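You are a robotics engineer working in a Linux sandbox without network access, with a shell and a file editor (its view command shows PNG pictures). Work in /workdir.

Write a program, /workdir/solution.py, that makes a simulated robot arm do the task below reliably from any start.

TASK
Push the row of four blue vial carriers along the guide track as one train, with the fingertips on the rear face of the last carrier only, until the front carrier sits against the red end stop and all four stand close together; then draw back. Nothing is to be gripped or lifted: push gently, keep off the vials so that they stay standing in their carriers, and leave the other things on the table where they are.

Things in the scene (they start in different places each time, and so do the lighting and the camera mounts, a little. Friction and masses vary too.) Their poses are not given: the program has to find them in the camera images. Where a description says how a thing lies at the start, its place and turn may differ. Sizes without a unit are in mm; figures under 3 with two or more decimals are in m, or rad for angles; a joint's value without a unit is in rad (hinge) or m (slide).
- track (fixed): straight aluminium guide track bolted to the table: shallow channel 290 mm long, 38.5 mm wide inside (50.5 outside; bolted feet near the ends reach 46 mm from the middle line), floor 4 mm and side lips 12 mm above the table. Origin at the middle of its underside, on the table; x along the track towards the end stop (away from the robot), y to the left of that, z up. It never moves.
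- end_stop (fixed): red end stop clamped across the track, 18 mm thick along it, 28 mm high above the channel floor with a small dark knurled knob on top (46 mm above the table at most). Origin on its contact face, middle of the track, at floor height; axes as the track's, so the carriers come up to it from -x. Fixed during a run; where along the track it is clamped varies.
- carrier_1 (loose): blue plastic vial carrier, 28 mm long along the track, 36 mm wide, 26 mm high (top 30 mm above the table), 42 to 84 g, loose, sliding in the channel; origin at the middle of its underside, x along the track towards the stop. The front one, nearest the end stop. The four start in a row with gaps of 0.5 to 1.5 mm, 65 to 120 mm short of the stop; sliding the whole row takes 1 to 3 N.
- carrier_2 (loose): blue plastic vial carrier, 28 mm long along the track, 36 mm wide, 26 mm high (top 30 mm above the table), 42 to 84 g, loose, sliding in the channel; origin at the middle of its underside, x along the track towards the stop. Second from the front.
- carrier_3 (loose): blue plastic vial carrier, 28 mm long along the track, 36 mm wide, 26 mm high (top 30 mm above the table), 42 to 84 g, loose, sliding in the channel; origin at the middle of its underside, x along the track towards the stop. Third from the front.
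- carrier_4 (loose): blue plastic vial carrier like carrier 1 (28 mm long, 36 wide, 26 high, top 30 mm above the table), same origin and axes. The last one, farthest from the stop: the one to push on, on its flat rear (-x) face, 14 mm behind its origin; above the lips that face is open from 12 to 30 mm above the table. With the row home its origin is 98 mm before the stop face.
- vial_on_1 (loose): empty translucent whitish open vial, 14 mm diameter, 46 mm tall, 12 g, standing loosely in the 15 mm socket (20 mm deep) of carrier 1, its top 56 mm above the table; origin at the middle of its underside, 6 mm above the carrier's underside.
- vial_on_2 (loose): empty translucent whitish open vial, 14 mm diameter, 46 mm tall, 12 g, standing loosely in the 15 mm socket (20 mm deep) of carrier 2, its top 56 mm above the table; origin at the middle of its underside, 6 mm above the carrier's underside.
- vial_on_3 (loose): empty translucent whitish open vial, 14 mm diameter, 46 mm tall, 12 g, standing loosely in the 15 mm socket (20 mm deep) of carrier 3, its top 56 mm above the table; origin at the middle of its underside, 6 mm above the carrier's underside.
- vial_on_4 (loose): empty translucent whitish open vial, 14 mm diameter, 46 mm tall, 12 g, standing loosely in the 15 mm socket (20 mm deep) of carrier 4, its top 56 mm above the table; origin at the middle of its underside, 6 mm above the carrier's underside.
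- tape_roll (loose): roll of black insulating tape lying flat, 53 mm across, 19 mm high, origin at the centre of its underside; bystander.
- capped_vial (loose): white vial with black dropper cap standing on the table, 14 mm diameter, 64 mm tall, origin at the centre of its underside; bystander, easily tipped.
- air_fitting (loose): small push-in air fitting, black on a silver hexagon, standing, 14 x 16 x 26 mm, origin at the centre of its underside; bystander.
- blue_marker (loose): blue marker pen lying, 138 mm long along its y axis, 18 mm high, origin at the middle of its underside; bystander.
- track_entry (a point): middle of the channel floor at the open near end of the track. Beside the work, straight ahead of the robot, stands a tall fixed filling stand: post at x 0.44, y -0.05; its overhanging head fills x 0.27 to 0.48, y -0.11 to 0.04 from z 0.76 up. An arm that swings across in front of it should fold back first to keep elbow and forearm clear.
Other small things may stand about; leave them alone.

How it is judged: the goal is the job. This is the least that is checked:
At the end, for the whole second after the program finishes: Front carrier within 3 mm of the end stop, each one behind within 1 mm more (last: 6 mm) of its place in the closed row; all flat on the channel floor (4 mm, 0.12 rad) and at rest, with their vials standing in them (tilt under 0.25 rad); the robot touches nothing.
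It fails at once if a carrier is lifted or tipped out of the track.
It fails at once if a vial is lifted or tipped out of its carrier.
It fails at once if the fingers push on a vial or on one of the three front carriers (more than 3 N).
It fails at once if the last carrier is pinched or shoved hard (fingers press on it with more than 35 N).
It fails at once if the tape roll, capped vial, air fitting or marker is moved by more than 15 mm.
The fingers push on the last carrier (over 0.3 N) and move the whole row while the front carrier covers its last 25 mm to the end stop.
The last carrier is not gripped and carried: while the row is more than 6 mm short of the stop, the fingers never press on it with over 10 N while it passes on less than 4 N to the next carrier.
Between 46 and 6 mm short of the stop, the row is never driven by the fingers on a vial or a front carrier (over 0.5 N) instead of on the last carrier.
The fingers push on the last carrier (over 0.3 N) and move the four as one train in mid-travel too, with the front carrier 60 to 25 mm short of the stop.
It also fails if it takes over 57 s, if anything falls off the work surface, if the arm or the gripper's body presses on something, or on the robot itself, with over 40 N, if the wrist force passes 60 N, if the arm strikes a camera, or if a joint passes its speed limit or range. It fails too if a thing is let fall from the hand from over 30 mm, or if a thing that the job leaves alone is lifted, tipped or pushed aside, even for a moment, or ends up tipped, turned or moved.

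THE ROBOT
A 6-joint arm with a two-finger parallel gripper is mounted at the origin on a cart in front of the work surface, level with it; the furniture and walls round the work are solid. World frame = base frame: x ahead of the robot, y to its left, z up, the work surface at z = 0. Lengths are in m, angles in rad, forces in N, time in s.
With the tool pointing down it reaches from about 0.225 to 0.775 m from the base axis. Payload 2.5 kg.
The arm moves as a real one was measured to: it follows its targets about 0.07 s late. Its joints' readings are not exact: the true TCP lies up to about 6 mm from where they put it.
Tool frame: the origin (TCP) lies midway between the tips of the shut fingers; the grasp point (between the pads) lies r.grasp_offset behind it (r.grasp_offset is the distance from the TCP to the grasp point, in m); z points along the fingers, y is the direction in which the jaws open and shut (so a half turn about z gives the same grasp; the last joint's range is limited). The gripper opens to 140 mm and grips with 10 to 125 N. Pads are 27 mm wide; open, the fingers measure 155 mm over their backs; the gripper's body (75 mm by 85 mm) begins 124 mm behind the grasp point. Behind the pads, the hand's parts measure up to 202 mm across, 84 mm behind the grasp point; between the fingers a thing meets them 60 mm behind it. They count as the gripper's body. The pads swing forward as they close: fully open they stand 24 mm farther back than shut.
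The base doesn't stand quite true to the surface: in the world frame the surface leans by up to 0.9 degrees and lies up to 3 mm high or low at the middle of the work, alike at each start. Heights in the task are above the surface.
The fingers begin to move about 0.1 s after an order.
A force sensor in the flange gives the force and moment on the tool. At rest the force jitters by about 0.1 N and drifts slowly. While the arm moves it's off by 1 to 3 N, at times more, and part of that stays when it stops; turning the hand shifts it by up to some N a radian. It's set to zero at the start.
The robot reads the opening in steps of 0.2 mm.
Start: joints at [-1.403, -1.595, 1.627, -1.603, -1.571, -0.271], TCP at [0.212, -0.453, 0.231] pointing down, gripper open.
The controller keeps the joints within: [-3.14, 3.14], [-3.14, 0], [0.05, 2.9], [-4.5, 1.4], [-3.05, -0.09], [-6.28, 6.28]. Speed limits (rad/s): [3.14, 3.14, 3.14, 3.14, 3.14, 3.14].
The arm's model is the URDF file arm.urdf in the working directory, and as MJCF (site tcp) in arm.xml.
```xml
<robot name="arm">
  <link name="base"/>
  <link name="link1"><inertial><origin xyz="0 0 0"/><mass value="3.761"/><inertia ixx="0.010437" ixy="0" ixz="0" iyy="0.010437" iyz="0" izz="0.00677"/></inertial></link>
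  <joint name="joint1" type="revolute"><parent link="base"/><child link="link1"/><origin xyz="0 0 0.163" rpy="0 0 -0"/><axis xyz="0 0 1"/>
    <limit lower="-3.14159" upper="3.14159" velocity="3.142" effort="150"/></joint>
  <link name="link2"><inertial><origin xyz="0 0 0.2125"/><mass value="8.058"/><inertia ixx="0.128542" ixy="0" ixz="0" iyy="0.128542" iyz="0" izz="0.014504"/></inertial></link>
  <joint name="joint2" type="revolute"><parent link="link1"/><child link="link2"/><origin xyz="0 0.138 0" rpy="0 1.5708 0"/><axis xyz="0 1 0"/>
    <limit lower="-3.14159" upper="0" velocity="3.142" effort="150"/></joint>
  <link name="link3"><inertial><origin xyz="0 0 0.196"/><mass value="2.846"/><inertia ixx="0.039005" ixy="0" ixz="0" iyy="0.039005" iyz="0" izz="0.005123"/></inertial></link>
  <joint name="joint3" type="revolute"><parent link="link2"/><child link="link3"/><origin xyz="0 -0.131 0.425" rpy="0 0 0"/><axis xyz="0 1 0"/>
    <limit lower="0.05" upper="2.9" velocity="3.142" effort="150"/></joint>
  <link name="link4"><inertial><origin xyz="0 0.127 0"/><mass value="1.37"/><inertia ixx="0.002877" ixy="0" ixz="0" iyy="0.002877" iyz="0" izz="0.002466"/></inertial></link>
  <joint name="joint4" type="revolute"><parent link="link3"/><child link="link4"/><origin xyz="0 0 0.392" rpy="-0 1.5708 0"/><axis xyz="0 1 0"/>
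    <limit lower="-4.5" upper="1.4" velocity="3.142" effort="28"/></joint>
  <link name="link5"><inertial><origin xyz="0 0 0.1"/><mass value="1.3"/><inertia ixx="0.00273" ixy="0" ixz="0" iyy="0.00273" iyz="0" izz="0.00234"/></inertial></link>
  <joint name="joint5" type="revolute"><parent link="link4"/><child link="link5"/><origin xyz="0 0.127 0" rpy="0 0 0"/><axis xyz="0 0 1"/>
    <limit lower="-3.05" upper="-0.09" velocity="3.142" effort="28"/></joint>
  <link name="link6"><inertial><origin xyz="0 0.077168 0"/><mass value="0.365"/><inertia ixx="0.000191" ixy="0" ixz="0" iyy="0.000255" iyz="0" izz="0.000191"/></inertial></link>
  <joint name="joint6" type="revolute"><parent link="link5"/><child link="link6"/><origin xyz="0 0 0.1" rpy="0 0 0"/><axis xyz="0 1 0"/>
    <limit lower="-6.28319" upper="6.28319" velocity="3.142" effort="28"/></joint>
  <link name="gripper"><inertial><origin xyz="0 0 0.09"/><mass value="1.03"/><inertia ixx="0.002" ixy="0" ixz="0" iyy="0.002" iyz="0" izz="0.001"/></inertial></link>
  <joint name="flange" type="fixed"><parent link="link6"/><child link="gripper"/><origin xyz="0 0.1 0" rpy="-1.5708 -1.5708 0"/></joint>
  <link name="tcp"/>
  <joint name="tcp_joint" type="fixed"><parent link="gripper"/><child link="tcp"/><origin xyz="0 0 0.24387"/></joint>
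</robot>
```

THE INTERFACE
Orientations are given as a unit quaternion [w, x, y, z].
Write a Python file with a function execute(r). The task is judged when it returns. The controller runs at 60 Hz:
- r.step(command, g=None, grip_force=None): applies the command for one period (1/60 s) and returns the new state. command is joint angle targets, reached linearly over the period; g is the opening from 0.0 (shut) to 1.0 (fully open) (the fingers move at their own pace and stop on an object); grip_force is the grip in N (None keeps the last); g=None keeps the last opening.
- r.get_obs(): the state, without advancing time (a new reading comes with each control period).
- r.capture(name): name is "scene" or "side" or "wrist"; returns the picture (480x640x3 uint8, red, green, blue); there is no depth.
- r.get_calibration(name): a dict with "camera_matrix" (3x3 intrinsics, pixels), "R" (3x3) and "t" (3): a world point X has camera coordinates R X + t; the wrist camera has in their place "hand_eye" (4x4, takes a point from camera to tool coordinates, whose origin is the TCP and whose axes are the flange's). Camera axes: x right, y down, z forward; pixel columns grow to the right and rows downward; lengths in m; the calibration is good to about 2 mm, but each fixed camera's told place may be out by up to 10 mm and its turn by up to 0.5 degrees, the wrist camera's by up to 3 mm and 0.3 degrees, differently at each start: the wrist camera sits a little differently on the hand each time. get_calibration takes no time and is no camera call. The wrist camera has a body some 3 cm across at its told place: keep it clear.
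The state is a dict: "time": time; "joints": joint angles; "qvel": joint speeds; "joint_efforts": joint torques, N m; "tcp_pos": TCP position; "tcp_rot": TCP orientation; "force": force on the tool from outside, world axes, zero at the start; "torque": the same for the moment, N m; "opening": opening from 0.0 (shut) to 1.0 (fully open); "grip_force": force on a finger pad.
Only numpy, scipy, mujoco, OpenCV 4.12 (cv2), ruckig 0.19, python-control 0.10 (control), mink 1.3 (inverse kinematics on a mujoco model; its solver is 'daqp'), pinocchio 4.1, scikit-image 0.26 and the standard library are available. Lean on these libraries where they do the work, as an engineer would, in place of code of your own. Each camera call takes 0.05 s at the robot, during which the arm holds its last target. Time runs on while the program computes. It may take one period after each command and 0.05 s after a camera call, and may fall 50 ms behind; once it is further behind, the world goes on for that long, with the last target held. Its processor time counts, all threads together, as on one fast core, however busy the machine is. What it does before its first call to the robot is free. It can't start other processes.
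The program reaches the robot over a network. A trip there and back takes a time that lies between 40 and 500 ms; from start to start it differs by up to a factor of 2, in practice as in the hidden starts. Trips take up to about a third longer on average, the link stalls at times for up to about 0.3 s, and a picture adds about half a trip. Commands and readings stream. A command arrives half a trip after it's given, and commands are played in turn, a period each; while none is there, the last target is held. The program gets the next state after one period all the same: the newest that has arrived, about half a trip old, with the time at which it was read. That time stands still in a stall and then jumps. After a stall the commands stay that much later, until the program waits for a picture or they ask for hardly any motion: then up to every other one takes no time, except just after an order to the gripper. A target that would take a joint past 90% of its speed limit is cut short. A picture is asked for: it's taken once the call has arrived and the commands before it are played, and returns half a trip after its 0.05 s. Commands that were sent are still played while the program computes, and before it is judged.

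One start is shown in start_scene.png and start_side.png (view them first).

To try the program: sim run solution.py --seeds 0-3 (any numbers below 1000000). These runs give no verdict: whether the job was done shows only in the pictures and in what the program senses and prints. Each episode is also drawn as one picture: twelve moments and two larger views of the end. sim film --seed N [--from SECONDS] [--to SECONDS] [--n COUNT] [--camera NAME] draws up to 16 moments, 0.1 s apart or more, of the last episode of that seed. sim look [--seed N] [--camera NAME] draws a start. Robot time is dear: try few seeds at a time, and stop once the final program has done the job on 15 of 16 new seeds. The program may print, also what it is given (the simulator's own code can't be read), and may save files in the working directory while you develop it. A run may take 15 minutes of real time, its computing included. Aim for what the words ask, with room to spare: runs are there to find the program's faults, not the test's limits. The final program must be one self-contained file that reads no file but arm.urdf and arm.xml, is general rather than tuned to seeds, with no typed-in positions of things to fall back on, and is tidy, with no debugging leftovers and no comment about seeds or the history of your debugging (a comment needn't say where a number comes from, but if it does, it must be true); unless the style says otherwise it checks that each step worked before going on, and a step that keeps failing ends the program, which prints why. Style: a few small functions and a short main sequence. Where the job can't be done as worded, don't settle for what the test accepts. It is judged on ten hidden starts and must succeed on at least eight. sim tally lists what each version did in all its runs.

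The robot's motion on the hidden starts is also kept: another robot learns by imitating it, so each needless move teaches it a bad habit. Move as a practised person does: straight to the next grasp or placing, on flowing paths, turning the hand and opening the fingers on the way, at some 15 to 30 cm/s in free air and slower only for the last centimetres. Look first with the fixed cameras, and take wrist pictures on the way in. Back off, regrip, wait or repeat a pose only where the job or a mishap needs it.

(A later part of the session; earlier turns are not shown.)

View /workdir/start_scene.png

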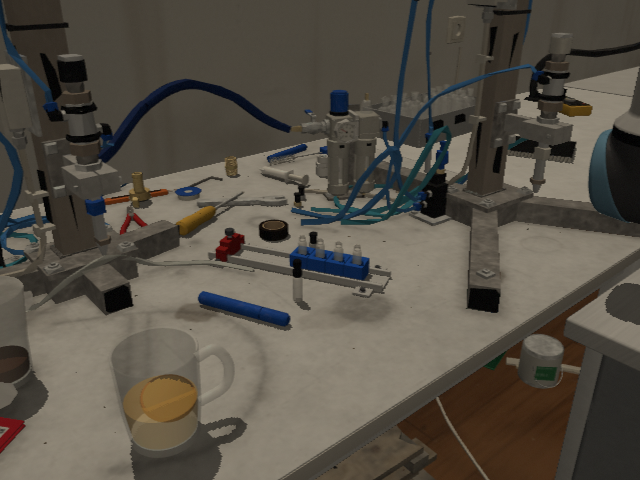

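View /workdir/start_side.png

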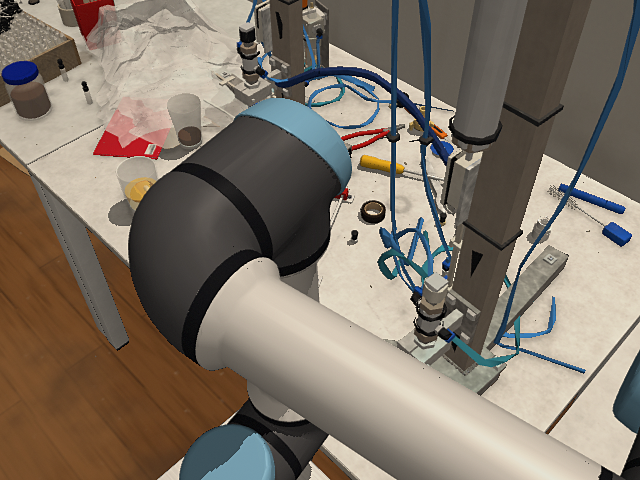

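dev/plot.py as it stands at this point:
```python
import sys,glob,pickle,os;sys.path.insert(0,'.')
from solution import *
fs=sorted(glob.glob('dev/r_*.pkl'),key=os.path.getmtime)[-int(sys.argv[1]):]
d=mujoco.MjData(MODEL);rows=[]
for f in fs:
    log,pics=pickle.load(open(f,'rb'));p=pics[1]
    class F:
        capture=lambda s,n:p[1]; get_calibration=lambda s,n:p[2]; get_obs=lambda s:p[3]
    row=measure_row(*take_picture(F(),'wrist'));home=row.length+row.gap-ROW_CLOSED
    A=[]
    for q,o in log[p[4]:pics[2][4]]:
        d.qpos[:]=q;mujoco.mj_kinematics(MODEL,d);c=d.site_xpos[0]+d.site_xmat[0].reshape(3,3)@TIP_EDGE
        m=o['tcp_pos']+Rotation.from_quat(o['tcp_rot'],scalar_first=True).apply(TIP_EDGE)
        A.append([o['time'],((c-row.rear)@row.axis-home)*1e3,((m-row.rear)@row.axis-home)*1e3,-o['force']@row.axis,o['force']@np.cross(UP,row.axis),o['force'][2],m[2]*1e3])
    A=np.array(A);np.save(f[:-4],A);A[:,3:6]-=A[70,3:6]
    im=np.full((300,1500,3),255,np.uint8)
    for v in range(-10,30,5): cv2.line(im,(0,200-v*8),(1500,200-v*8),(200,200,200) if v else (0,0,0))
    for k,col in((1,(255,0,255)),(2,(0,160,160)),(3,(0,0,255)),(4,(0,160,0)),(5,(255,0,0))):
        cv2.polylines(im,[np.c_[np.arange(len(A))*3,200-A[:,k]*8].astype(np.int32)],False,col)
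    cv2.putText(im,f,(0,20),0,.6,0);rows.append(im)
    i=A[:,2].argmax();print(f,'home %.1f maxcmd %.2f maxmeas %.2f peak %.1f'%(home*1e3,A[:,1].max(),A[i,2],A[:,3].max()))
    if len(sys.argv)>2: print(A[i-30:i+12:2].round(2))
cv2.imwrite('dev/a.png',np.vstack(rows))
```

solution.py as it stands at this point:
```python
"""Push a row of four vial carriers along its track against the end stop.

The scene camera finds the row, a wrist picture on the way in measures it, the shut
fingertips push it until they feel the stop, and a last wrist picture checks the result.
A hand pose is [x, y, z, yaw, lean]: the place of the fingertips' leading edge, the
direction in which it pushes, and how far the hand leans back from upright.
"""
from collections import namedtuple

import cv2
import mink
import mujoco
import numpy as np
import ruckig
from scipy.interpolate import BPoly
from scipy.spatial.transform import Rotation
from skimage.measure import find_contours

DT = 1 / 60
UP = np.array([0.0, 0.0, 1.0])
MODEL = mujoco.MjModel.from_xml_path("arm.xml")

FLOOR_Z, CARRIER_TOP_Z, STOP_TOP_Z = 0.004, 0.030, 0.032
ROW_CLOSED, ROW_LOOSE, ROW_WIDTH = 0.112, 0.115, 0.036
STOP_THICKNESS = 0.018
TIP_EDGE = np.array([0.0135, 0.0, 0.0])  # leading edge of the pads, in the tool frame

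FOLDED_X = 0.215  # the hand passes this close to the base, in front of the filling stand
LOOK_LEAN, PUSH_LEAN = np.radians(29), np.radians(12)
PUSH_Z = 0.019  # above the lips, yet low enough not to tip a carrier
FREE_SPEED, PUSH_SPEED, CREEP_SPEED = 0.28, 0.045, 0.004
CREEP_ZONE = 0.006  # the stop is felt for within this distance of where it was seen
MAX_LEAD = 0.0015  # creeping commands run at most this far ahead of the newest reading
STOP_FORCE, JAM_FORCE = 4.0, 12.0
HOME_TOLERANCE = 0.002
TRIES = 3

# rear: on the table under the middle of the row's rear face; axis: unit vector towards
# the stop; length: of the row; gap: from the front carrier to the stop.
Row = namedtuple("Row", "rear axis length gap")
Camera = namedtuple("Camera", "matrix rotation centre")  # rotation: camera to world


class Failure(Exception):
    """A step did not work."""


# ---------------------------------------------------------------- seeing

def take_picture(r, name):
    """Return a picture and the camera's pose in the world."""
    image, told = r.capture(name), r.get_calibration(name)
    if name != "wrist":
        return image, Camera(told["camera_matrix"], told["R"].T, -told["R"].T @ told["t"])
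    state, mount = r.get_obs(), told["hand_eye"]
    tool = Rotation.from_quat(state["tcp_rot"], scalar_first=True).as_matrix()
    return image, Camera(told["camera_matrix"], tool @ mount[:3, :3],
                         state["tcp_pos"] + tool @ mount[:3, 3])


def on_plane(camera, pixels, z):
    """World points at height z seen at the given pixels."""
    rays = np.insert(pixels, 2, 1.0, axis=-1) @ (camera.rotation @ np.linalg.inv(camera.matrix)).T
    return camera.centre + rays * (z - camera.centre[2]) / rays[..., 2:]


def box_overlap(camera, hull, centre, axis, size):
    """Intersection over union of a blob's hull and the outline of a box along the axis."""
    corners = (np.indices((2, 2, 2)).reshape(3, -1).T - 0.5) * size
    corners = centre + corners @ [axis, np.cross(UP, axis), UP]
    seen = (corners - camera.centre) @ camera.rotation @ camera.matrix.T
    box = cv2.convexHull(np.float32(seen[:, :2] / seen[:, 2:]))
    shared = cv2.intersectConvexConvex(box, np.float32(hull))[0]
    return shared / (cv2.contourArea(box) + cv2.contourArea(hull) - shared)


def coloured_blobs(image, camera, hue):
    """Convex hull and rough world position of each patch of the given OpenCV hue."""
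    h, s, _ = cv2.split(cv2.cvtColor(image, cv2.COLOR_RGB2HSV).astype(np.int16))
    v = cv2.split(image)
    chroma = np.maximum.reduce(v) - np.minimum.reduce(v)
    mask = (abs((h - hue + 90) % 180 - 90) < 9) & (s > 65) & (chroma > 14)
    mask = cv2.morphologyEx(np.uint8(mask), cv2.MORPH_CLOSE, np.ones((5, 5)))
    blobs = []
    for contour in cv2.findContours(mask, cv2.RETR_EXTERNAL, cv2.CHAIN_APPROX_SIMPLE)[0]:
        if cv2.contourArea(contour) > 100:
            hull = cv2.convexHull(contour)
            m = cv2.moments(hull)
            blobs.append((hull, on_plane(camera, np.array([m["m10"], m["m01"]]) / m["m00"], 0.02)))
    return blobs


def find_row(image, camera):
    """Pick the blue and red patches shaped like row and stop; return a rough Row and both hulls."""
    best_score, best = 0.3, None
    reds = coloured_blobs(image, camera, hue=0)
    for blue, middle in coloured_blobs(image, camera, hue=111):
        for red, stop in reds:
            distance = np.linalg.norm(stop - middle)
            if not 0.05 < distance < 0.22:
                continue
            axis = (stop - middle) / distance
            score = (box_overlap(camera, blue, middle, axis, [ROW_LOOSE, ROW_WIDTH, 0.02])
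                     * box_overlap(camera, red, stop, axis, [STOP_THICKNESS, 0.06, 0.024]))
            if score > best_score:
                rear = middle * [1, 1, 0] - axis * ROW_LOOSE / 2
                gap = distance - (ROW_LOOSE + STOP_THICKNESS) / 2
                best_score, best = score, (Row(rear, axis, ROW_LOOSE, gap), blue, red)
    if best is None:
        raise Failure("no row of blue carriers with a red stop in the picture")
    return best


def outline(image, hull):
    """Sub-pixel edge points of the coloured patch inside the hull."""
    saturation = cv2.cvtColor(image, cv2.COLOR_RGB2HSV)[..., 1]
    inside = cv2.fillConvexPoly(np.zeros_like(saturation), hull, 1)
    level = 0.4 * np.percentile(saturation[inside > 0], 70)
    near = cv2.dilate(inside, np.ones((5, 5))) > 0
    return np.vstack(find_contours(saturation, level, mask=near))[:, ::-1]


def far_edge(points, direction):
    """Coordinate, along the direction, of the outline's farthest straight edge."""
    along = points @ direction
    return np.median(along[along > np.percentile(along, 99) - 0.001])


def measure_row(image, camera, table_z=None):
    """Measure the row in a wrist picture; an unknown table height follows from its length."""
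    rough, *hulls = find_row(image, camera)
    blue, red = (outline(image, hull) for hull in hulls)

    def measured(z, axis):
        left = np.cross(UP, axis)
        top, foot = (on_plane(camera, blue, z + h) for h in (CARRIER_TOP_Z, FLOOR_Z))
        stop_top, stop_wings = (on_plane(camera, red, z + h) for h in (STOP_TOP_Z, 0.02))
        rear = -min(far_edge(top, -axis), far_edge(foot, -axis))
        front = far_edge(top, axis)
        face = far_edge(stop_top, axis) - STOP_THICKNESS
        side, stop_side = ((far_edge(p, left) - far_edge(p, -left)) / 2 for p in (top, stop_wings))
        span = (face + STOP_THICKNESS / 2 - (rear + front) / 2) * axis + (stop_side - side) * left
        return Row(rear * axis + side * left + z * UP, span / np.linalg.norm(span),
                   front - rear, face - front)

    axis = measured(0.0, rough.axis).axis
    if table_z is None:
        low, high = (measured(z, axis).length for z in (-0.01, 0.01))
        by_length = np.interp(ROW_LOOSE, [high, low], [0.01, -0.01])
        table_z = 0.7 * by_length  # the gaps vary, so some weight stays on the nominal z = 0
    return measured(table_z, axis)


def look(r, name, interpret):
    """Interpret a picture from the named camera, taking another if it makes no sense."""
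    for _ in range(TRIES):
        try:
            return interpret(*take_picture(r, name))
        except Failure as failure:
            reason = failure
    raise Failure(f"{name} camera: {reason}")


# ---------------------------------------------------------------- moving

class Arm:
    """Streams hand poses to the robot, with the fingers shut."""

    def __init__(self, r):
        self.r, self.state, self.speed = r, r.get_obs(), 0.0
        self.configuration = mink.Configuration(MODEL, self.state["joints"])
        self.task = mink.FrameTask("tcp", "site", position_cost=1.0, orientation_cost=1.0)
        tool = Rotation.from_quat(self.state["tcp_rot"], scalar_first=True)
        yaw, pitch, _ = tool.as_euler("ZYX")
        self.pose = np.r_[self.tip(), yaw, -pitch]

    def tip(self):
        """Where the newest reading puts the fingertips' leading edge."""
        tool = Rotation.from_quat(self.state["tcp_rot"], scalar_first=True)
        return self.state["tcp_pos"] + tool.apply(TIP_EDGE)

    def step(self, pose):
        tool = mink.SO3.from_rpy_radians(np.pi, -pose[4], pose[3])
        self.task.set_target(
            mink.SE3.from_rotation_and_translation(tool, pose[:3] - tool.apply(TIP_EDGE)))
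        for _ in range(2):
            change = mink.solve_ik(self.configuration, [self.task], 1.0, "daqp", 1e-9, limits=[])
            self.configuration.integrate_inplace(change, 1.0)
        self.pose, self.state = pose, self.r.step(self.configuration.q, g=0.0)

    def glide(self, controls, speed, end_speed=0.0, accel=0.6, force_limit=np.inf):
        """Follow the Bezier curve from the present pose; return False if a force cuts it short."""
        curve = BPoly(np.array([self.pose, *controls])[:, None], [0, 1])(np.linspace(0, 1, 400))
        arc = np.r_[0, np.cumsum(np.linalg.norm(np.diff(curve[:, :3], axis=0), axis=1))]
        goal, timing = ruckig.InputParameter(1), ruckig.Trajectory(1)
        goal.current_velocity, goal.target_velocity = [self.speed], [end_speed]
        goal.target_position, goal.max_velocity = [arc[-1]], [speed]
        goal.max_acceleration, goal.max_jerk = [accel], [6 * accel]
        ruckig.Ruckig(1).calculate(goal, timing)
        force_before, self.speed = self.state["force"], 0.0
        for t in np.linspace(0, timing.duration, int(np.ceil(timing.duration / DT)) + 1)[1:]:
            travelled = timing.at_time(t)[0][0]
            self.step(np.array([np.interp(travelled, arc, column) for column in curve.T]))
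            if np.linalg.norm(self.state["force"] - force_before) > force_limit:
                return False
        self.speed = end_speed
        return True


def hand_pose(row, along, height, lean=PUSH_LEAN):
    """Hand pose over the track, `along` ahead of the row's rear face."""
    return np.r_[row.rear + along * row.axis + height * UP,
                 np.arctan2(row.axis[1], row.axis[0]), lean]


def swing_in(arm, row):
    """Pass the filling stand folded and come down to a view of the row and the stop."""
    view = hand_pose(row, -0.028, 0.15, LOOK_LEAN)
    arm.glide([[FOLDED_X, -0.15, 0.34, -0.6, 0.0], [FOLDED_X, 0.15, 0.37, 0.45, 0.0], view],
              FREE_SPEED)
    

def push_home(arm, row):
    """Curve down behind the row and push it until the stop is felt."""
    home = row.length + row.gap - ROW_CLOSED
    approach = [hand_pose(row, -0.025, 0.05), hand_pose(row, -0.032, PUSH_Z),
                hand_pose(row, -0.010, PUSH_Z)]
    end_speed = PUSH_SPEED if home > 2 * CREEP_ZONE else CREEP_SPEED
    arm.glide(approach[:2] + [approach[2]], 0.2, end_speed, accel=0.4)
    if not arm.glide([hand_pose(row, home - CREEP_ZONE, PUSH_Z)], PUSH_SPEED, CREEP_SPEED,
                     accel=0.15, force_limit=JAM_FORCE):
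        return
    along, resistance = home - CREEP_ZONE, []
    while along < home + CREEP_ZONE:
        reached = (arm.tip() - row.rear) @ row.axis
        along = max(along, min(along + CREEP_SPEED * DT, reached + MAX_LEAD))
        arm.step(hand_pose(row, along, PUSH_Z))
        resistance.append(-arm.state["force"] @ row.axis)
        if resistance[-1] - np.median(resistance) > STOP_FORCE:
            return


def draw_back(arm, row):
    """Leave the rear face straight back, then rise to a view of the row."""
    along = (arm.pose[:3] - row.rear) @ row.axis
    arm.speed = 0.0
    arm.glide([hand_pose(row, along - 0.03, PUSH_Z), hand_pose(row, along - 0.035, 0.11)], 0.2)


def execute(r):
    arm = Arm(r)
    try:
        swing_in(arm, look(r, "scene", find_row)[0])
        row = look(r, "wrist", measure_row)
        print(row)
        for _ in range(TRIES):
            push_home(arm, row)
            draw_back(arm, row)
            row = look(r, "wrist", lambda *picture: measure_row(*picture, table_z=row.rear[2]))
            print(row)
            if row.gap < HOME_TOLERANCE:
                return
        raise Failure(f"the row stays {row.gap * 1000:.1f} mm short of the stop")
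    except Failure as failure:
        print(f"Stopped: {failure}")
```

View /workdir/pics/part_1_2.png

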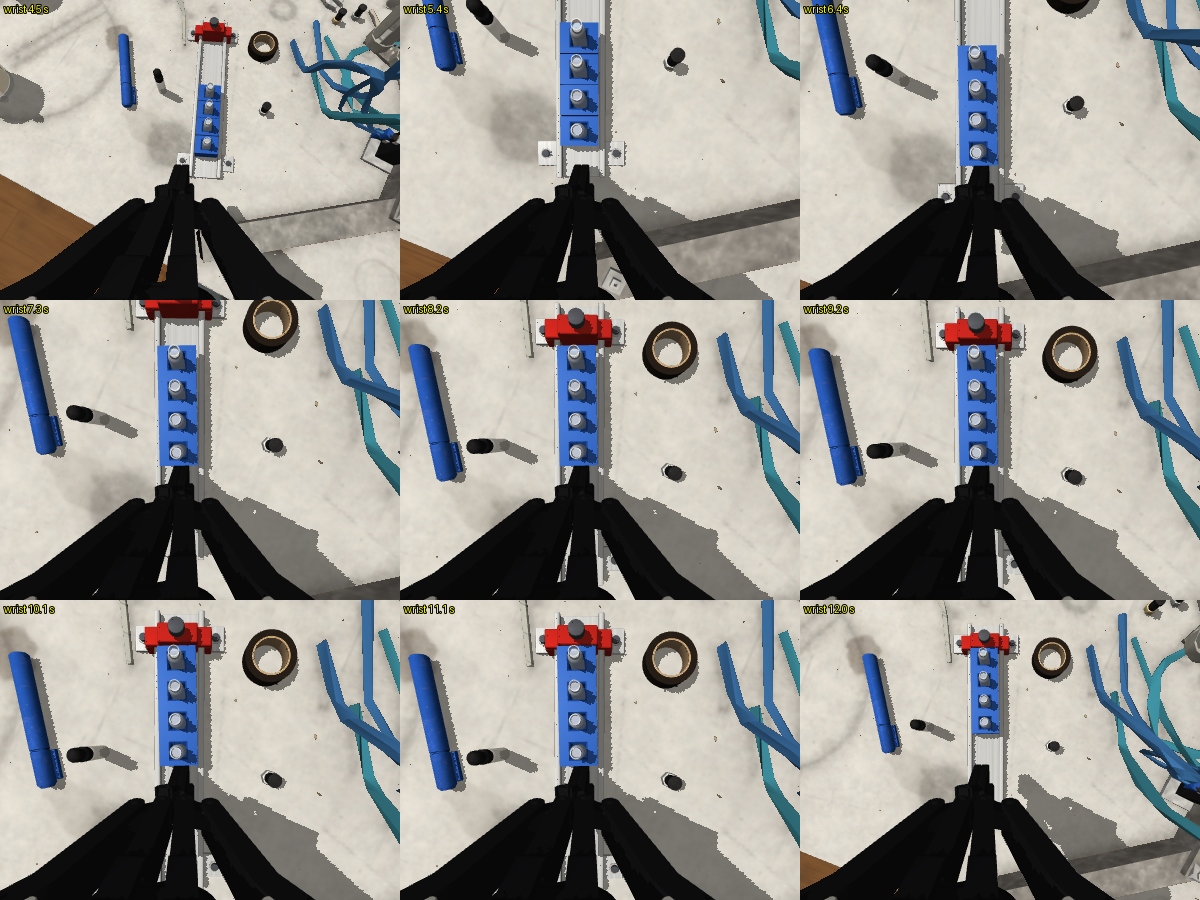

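```bash
cd /workdir; python3 - <<'E'
s=open('solution.py').read()
def rep(a,b):
    global s
    assert a in s,a
    s=s.replace(a,b)
rep("from collections import namedtuple","from collections import deque, namedtuple")
rep("np.array([0.0135, 0.0, 0.0])  # leading edge of the pads, in the tool frame","np.array([0.0105, 0.0, 0.0])  # leading edge of the fingertips, in the tool frame")
rep(s[s.index("FREE_SPEED, PUSH"):s.index("TRIES = 3")],'''FREE_SPEED, NEAR_SPEED, PUSH_SPEED, CREEP_SPEED = 0.28, 0.2, 0.05, 0.0035
CREEP_BEFORE, CREEP_BEYOND = 0.005, 0.008  # where the stop is felt for, around its seen place
MAX_LEAD = 0.001  # of creeping commands over the newest reading: bounds the force if the link lags
STOP_FORCE, JAM_FORCE = 2.5, 10.0  # rises above the recent level
HOME_TOLERANCE = 0.0015
''')
rep('''    h, s, _ = cv2.split(cv2.cvtColor(image, cv2.COLOR_RGB2HSV).astype(np.int16))
    v = cv2.split(image)
    chroma = np.maximum.reduce(v) - np.minimum.reduce(v)
    mask = (abs((h - hue + 90) % 180 - 90) < 9) & (s > 65) & (chroma > 14)
    mask = cv2.morphologyEx(np.uint8(mask), cv2.MORPH_CLOSE, np.ones((5, 5)))
''','''    h, s, v = cv2.split(cv2.cvtColor(image, cv2.COLOR_RGB2HSV).astype(np.int32))
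    mask = (abs((h - hue + 90) % 180 - 90) < 9) & (s > 65) & (s * v > 14 * 255)
    mask = cv2.morphologyEx(np.uint8(mask), cv2.MORPH_CLOSE, np.ones((5, 13)))  # bridges a vial
''')
rep(s[s.index("def outline"):s.index("def far_edge")],'''def outline(tint, hull):
    """Sub-pixel edge points of the strongly tinted patch inside the hull."""
    inside = cv2.fillConvexPoly(np.zeros(tint.shape, np.uint8), hull, 1)
    level = 0.4 * np.percentile(tint[inside > 0], 70)
    near = cv2.dilate(inside, np.ones((5, 5))) > 0
    return np.vstack(find_contours(tint, level, mask=near))[:, ::-1]


''')
rep('''    rough, *hulls = find_row(image, camera)
    blue, red = (outline(image, hull) for hull in hulls)
''','''    rough, blue_hull, red_hull = find_row(image, camera)
    reds, _, blues = cv2.split(image + 1.0)
    blueness = (blues - reds) / np.maximum(blues, reds)
    blue, red = outline(blueness, blue_hull), outline(-blueness, red_hull)
''')
rep('''        self.configuration = mink''','''        self.forces = deque([self.state["force"]], maxlen=60)
        self.configuration = mink''')
rep('''    def step(self, pose):
''','''    def force_rise(self):
        """The force less its level over the last second, which removes the sensor's offset."""
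        return self.forces[-1] - np.median(self.forces, axis=0)

    def step(self, pose):
        """Command the pose for one control period."""
''')
rep('''g=0.0)
''','''g=0.0)
        self.forces.append(self.state["force"])
''')
rep('''force_before, self.speed = self.state["force"], 0.0''','self.speed = 0.0')
rep('''self.state["force"] - force_before''','self.force_rise()')
rep(s[s.index("def swing_in"):],'''def swing_in(arm, row):
    """Pass the filling stand folded and come down to a view of the row and the stop."""
    view = hand_pose(row, (row.length + row.gap) / 2 - 0.132, 0.155, LOOK_LEAN)
    arm.glide([[FOLDED_X, -0.15, 0.34, -0.6, 0.0], [FOLDED_X, 0.15, 0.37, 0.45, 0.0], view],
              FREE_SPEED)


def creep_to_stop(arm, row, along, limit):
    """Push on slowly until the row resists, or the limit is reached."""
    for _ in range(int(3 * (limit - along) / (CREEP_SPEED * DT))):
        reached = (arm.tip() - row.rear) @ row.axis
        along = max(along, min(along + CREEP_SPEED * DT, reached + MAX_LEAD))
        arm.step(hand_pose(row, along, PUSH_Z))
        if -arm.force_rise() @ row.axis > STOP_FORCE or along > limit:
            break
    arm.speed = 0.0


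def push_home(arm, row):
    """Curve down behind the row and push it to the stop; break off at an unexpected force."""
    home = row.length + row.gap - ROW_CLOSED
    entry = min(-0.010, home - 0.022)  # leaves room to slow down from pushing speed
    descent = [hand_pose(row, entry - 0.015, 0.05), hand_pose(row, entry - 0.022, PUSH_Z),
               hand_pose(row, entry, PUSH_Z)]
    push = [hand_pose(row, home - CREEP_BEFORE, PUSH_Z)]
    if (arm.glide(descent, NEAR_SPEED, PUSH_SPEED, accel=0.4, force_limit=JAM_FORCE)
            and arm.glide(push, PUSH_SPEED, CREEP_SPEED, accel=0.15, force_limit=JAM_FORCE)):
        creep_to_stop(arm, row, home - CREEP_BEFORE, home + CREEP_BEYOND)
    else:
        print("Met an unexpected force; drawing back to look again.")


def draw_back(arm, row):
    """Leave the rear face straight back, then rise to a view of the row and the stop."""
    along = (arm.pose[:3] - row.rear) @ row.axis
    to_go = np.clip((row.length + row.gap - ROW_CLOSED - along) / 0.1, 0.0, 1.0)
    view = hand_pose(row, along - 0.032, 0.11 + 0.05 * to_go,
                     PUSH_LEAN + (LOOK_LEAN - PUSH_LEAN) * to_go)
    arm.glide([arm.pose - np.r_[0.03 * row.axis, 0.0, 0.0], view], NEAR_SPEED)


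def execute(r):
    arm = Arm(r)
    try:
        rough, *_ = look(r, "scene", find_row)
        swing_in(arm, rough)
        row = look(r, "wrist", measure_row)
        measure_again = partial(measure_row, table_z=row.rear[2])
        for _ in range(TRIES):
            push_home(arm, row)
            draw_back(arm, row)
            row = look(r, "wrist", measure_again)
            result = f"{row.gap * 1000:.1f} mm from the stop, {row.length * 1000:.1f} mm long"
            if row.gap < HOME_TOLERANCE and row.length < ROW_CLOSED + HOME_TOLERANCE:
                print(f"Done: the row is {result}.")
                return
        raise Failure(f"after {TRIES} pushes the row is {result}")
    except Failure as failure:
        print(f"Stopped: {failure}.")
''')
rep("namedtuple\n\nimport cv2","namedtuple\nfrom functools import partial\n\nimport cv2")
open('solution.py','w').write(s)
E
cat > dev/t2.py <<'E'
import sys,glob,pickle,time;sys.path.insert(0,'.')
from solution import *
np.set_printoptions(precision=4,suppress=True)
class F:
    def __init__(s,p): s.capture=lambda n:p[1]; s.get_calibration=lambda n:p[2]; s.get_obs=lambda:p[3]
for f in sorted(glob.glob('dev/r_*.pkl')):
    log,pics=pickle.load(open(f,'rb'))
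    a=measure_row(*take_picture(F(pics[1]),'wrist'));b=measure_row(*take_picture(F(pics[2]),'wrist'),a.rear[2])
    print(a.rear,np.array([a.length,a.gap,b.length,b.gap])*1e3)
E
python3 dev/t2.py; for i in $(seq 100 123); do sim look --seed $i --camera scene; done | tail -1; ls pics
```

```text
[ 0.3904  0.3075 -0.0028] [114.5873  85.2515 111.6428  -0.1592]
[ 0.3436  0.3287 -0.0022] [114.6816  97.9815 112.1011  -0.4224]
[ 0.3513  0.2789 -0.0037] [114.4607 100.7323 111.8564  -0.2845]
picture: /workdir/pics/look_26.png
film_10_0.png
film_10_1.png
film_10_2.png
film_7_0.png
film_7_1.png
film_7_2.png
look_1.png
look_10.png
look_11.png
look_12.png
look_13.png
look_14.png
look_15.png
look_16.png
look_17.png
look_18.png
look_19.png
look_20.png
look_21.png
look_22.png
look_23.png
look_24.png
look_25.png
look_26.png
look_3.png
look_4.png
look_5.png
look_6.png
look_7.png
look_8.png
look_9.png
part_0_0.png
part_1_2.png
```

```bash
cd /workdir; cat > dev/t3.py <<'E'
import sys,glob,pickle;sys.path.insert(0,'.')
import solution
from solution import *
c=pickle.load(open('dev/p_71876.pkl','rb'))['scene'][1];cam=Camera(c['camera_matrix'],c['R'].T,-c['R'].T@c['t'])
o=[]
for i in range(3,27):
    im=cv2.imread('pics/look_%d.png'%i)[...,::-1].copy()
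    S=[]
    for b,m in coloured_blobs(im,cam,111):
        for r,s in coloured_blobs(im,cam,0):
            d=np.linalg.norm(s-m)
            if .05<d<.22: S.append(box_overlap(cam,b,m,(s-m)/d,[.115,.036,.02])*box_overlap(cam,r,s,(s-m)/d,[.018,.06,.024]))
    row,b,r=find_row(im,cam);print(i,np.sort(S)[::-1][:3].round(2),row.rear.round(3),round(np.degrees(np.arctan2(row.axis[1],row.axis[0]))),round(row.gap,3))
    cv2.polylines(im,[b,r],True,(0,255,0));o.append(im[180:340,170:450])
cv2.imwrite('dev/a.png',np.vstack([np.hstack(o[i:i+6]) for i in range(0,24,6)])[...,::-1])
E
python3 dev/t3.py
```

View /workdir/dev/a.png

```text
3 [0.83 0.17 0.11] [0.415 0.303 0.   ] 25 0.098
Traceback (most recent call last):
  File "/workdir/dev/t3.py", line 13, in <module>
    row,b,r=find_row(im,cam);print(i,np.sort(S)[::-1][:3].round(2),row.rear.round(3),round(np.degrees(np.arctan2(row.axis[1],row.axis[0]))),round(row.gap,3))
            ~~~~~~~~^^^^^^^^
  File "/workdir/solution.py", line 109, in find_row
    raise Failure("no row of blue carriers with a red stop in the picture")
solution.Failure: no row of blue carriers with a red stop in the picture
```

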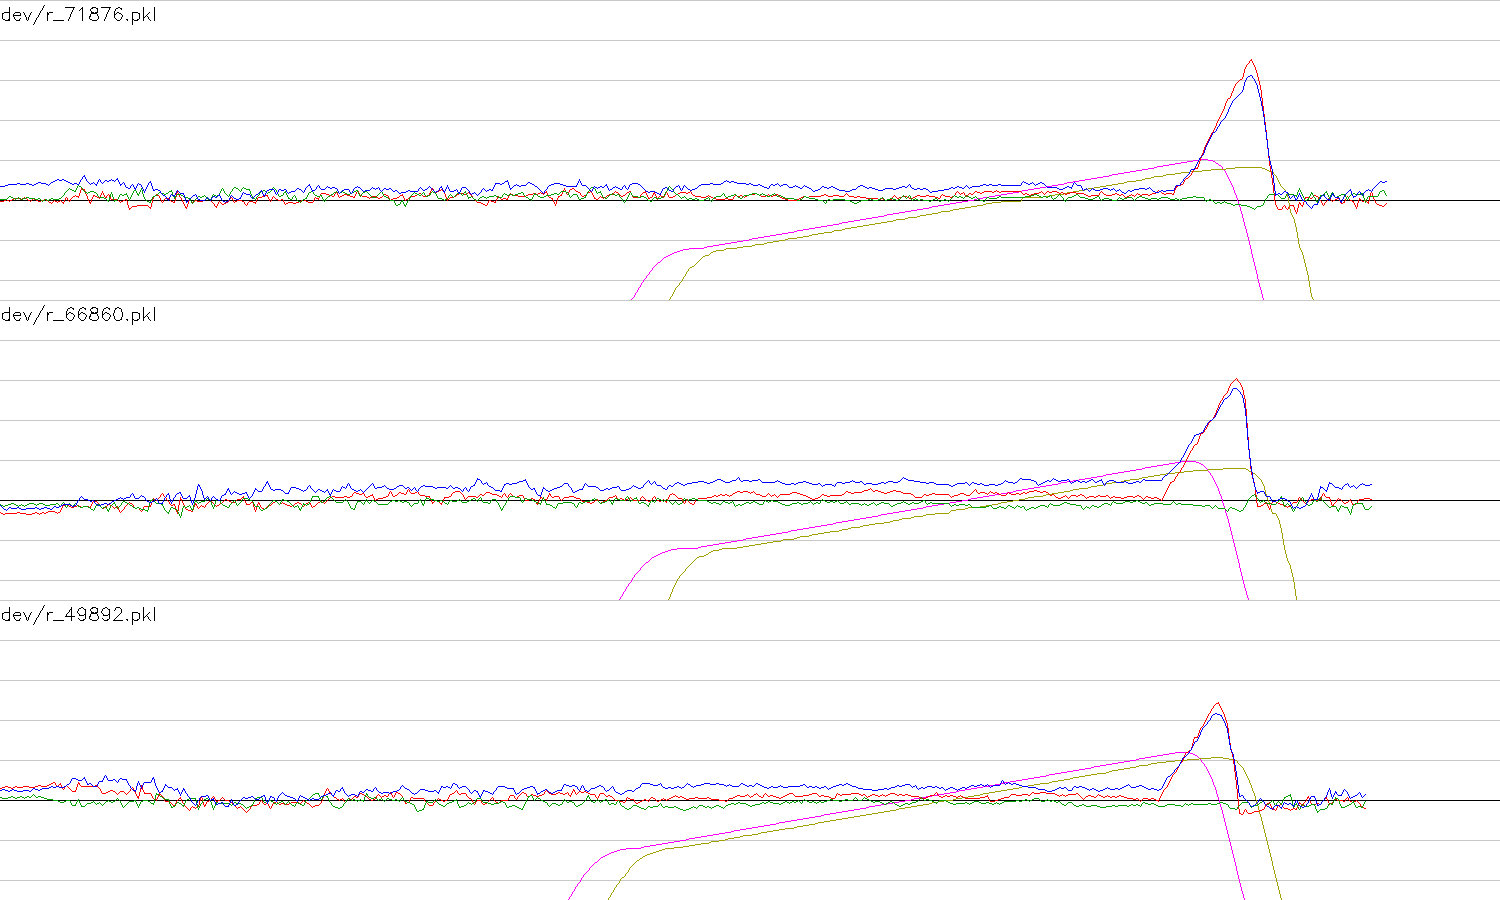

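```bash
cd /workdir; python3 - <<'E'
s=open('dev/t3.py').read()
s=s.replace("    row,b,r=find_row","    try: find_row(im,cam)\n    except Failure:\n        print(i,'FAIL',S);cv2.polylines(im,[b for h in (0,111) for b,_ in coloured_blobs(im,cam,h)],True,(255,0,255));o.append(im[180:340,170:450]);continue\n    row,b,r=find_row")
open('dev/t3.py','w').write(s)
E
python3 dev/t3.py
```

View /workdir/dev/a.png

```text
3 [0.83 0.17 0.11] [0.415 0.303 0.   ] 25 0.098
4 FAIL [0.08093044423958315, 0.14119052851012198, 0.09095605903722538]
5 [0.75 0.13 0.08] [0.297 0.367 0.   ] 33 0.073
6 FAIL [0.07500131411862897, 0.14670615758243005, 0.08677407093460042]
7 [0.63 0.11 0.07] [0.328 0.294 0.   ] 31 0.069
8 [0.75 0.13 0.09] [0.301 0.343 0.   ] 40 0.079
9 [0.78 0.18 0.14] [0.337 0.336 0.   ] 40 0.102
10 FAIL [0.07778088132102694, 0.1341203241487885, 0.0817440211673052]
11 [0.78 0.16 0.11] [0.41  0.242 0.   ] 33 0.085
12 [0.72 0.14 0.09] [0.28 0.4  0.  ] 34 0.083
13 [0.8  0.16 0.08] [0.394 0.279 0.   ] 41 0.092
14 [0.68 0.12 0.08] [0.303 0.318 0.   ] 45 0.096
15 [0.74 0.13 0.08] [0.261 0.339 0.   ] 25 0.08
16 [0.62 0.11 0.08] [ 0.312  0.283 -0.   ] 41 0.089
17 [0.8  0.18 0.09] [0.334 0.341 0.   ] 44 0.082
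18 [0.64 0.12 0.07] [0.381 0.21  0.   ] 46 0.078
19 [0.69 0.15 0.09] [0.435 0.253 0.   ] 48 0.093
20 [0.64 0.11 0.07] [0.249 0.376 0.   ] 31 0.087
21 [0.69 0.13 0.08] [0.3   0.382 0.   ] 30 0.086
22 [0.58 0.1  0.08] [0.293 0.319 0.   ] 24 0.083
23 [0.62 0.12 0.08] [0.33 0.36 0.  ] 42 0.068
24 [0.74 0.15 0.1 ] [0.345 0.329 0.   ] 41 0.092
25 [0.62 0.11 0.09] [0.363 0.3   0.   ] 35 0.071
26 [0.69 0.1  0.1 ] [0.357 0.292 0.   ] 34 0.06
```

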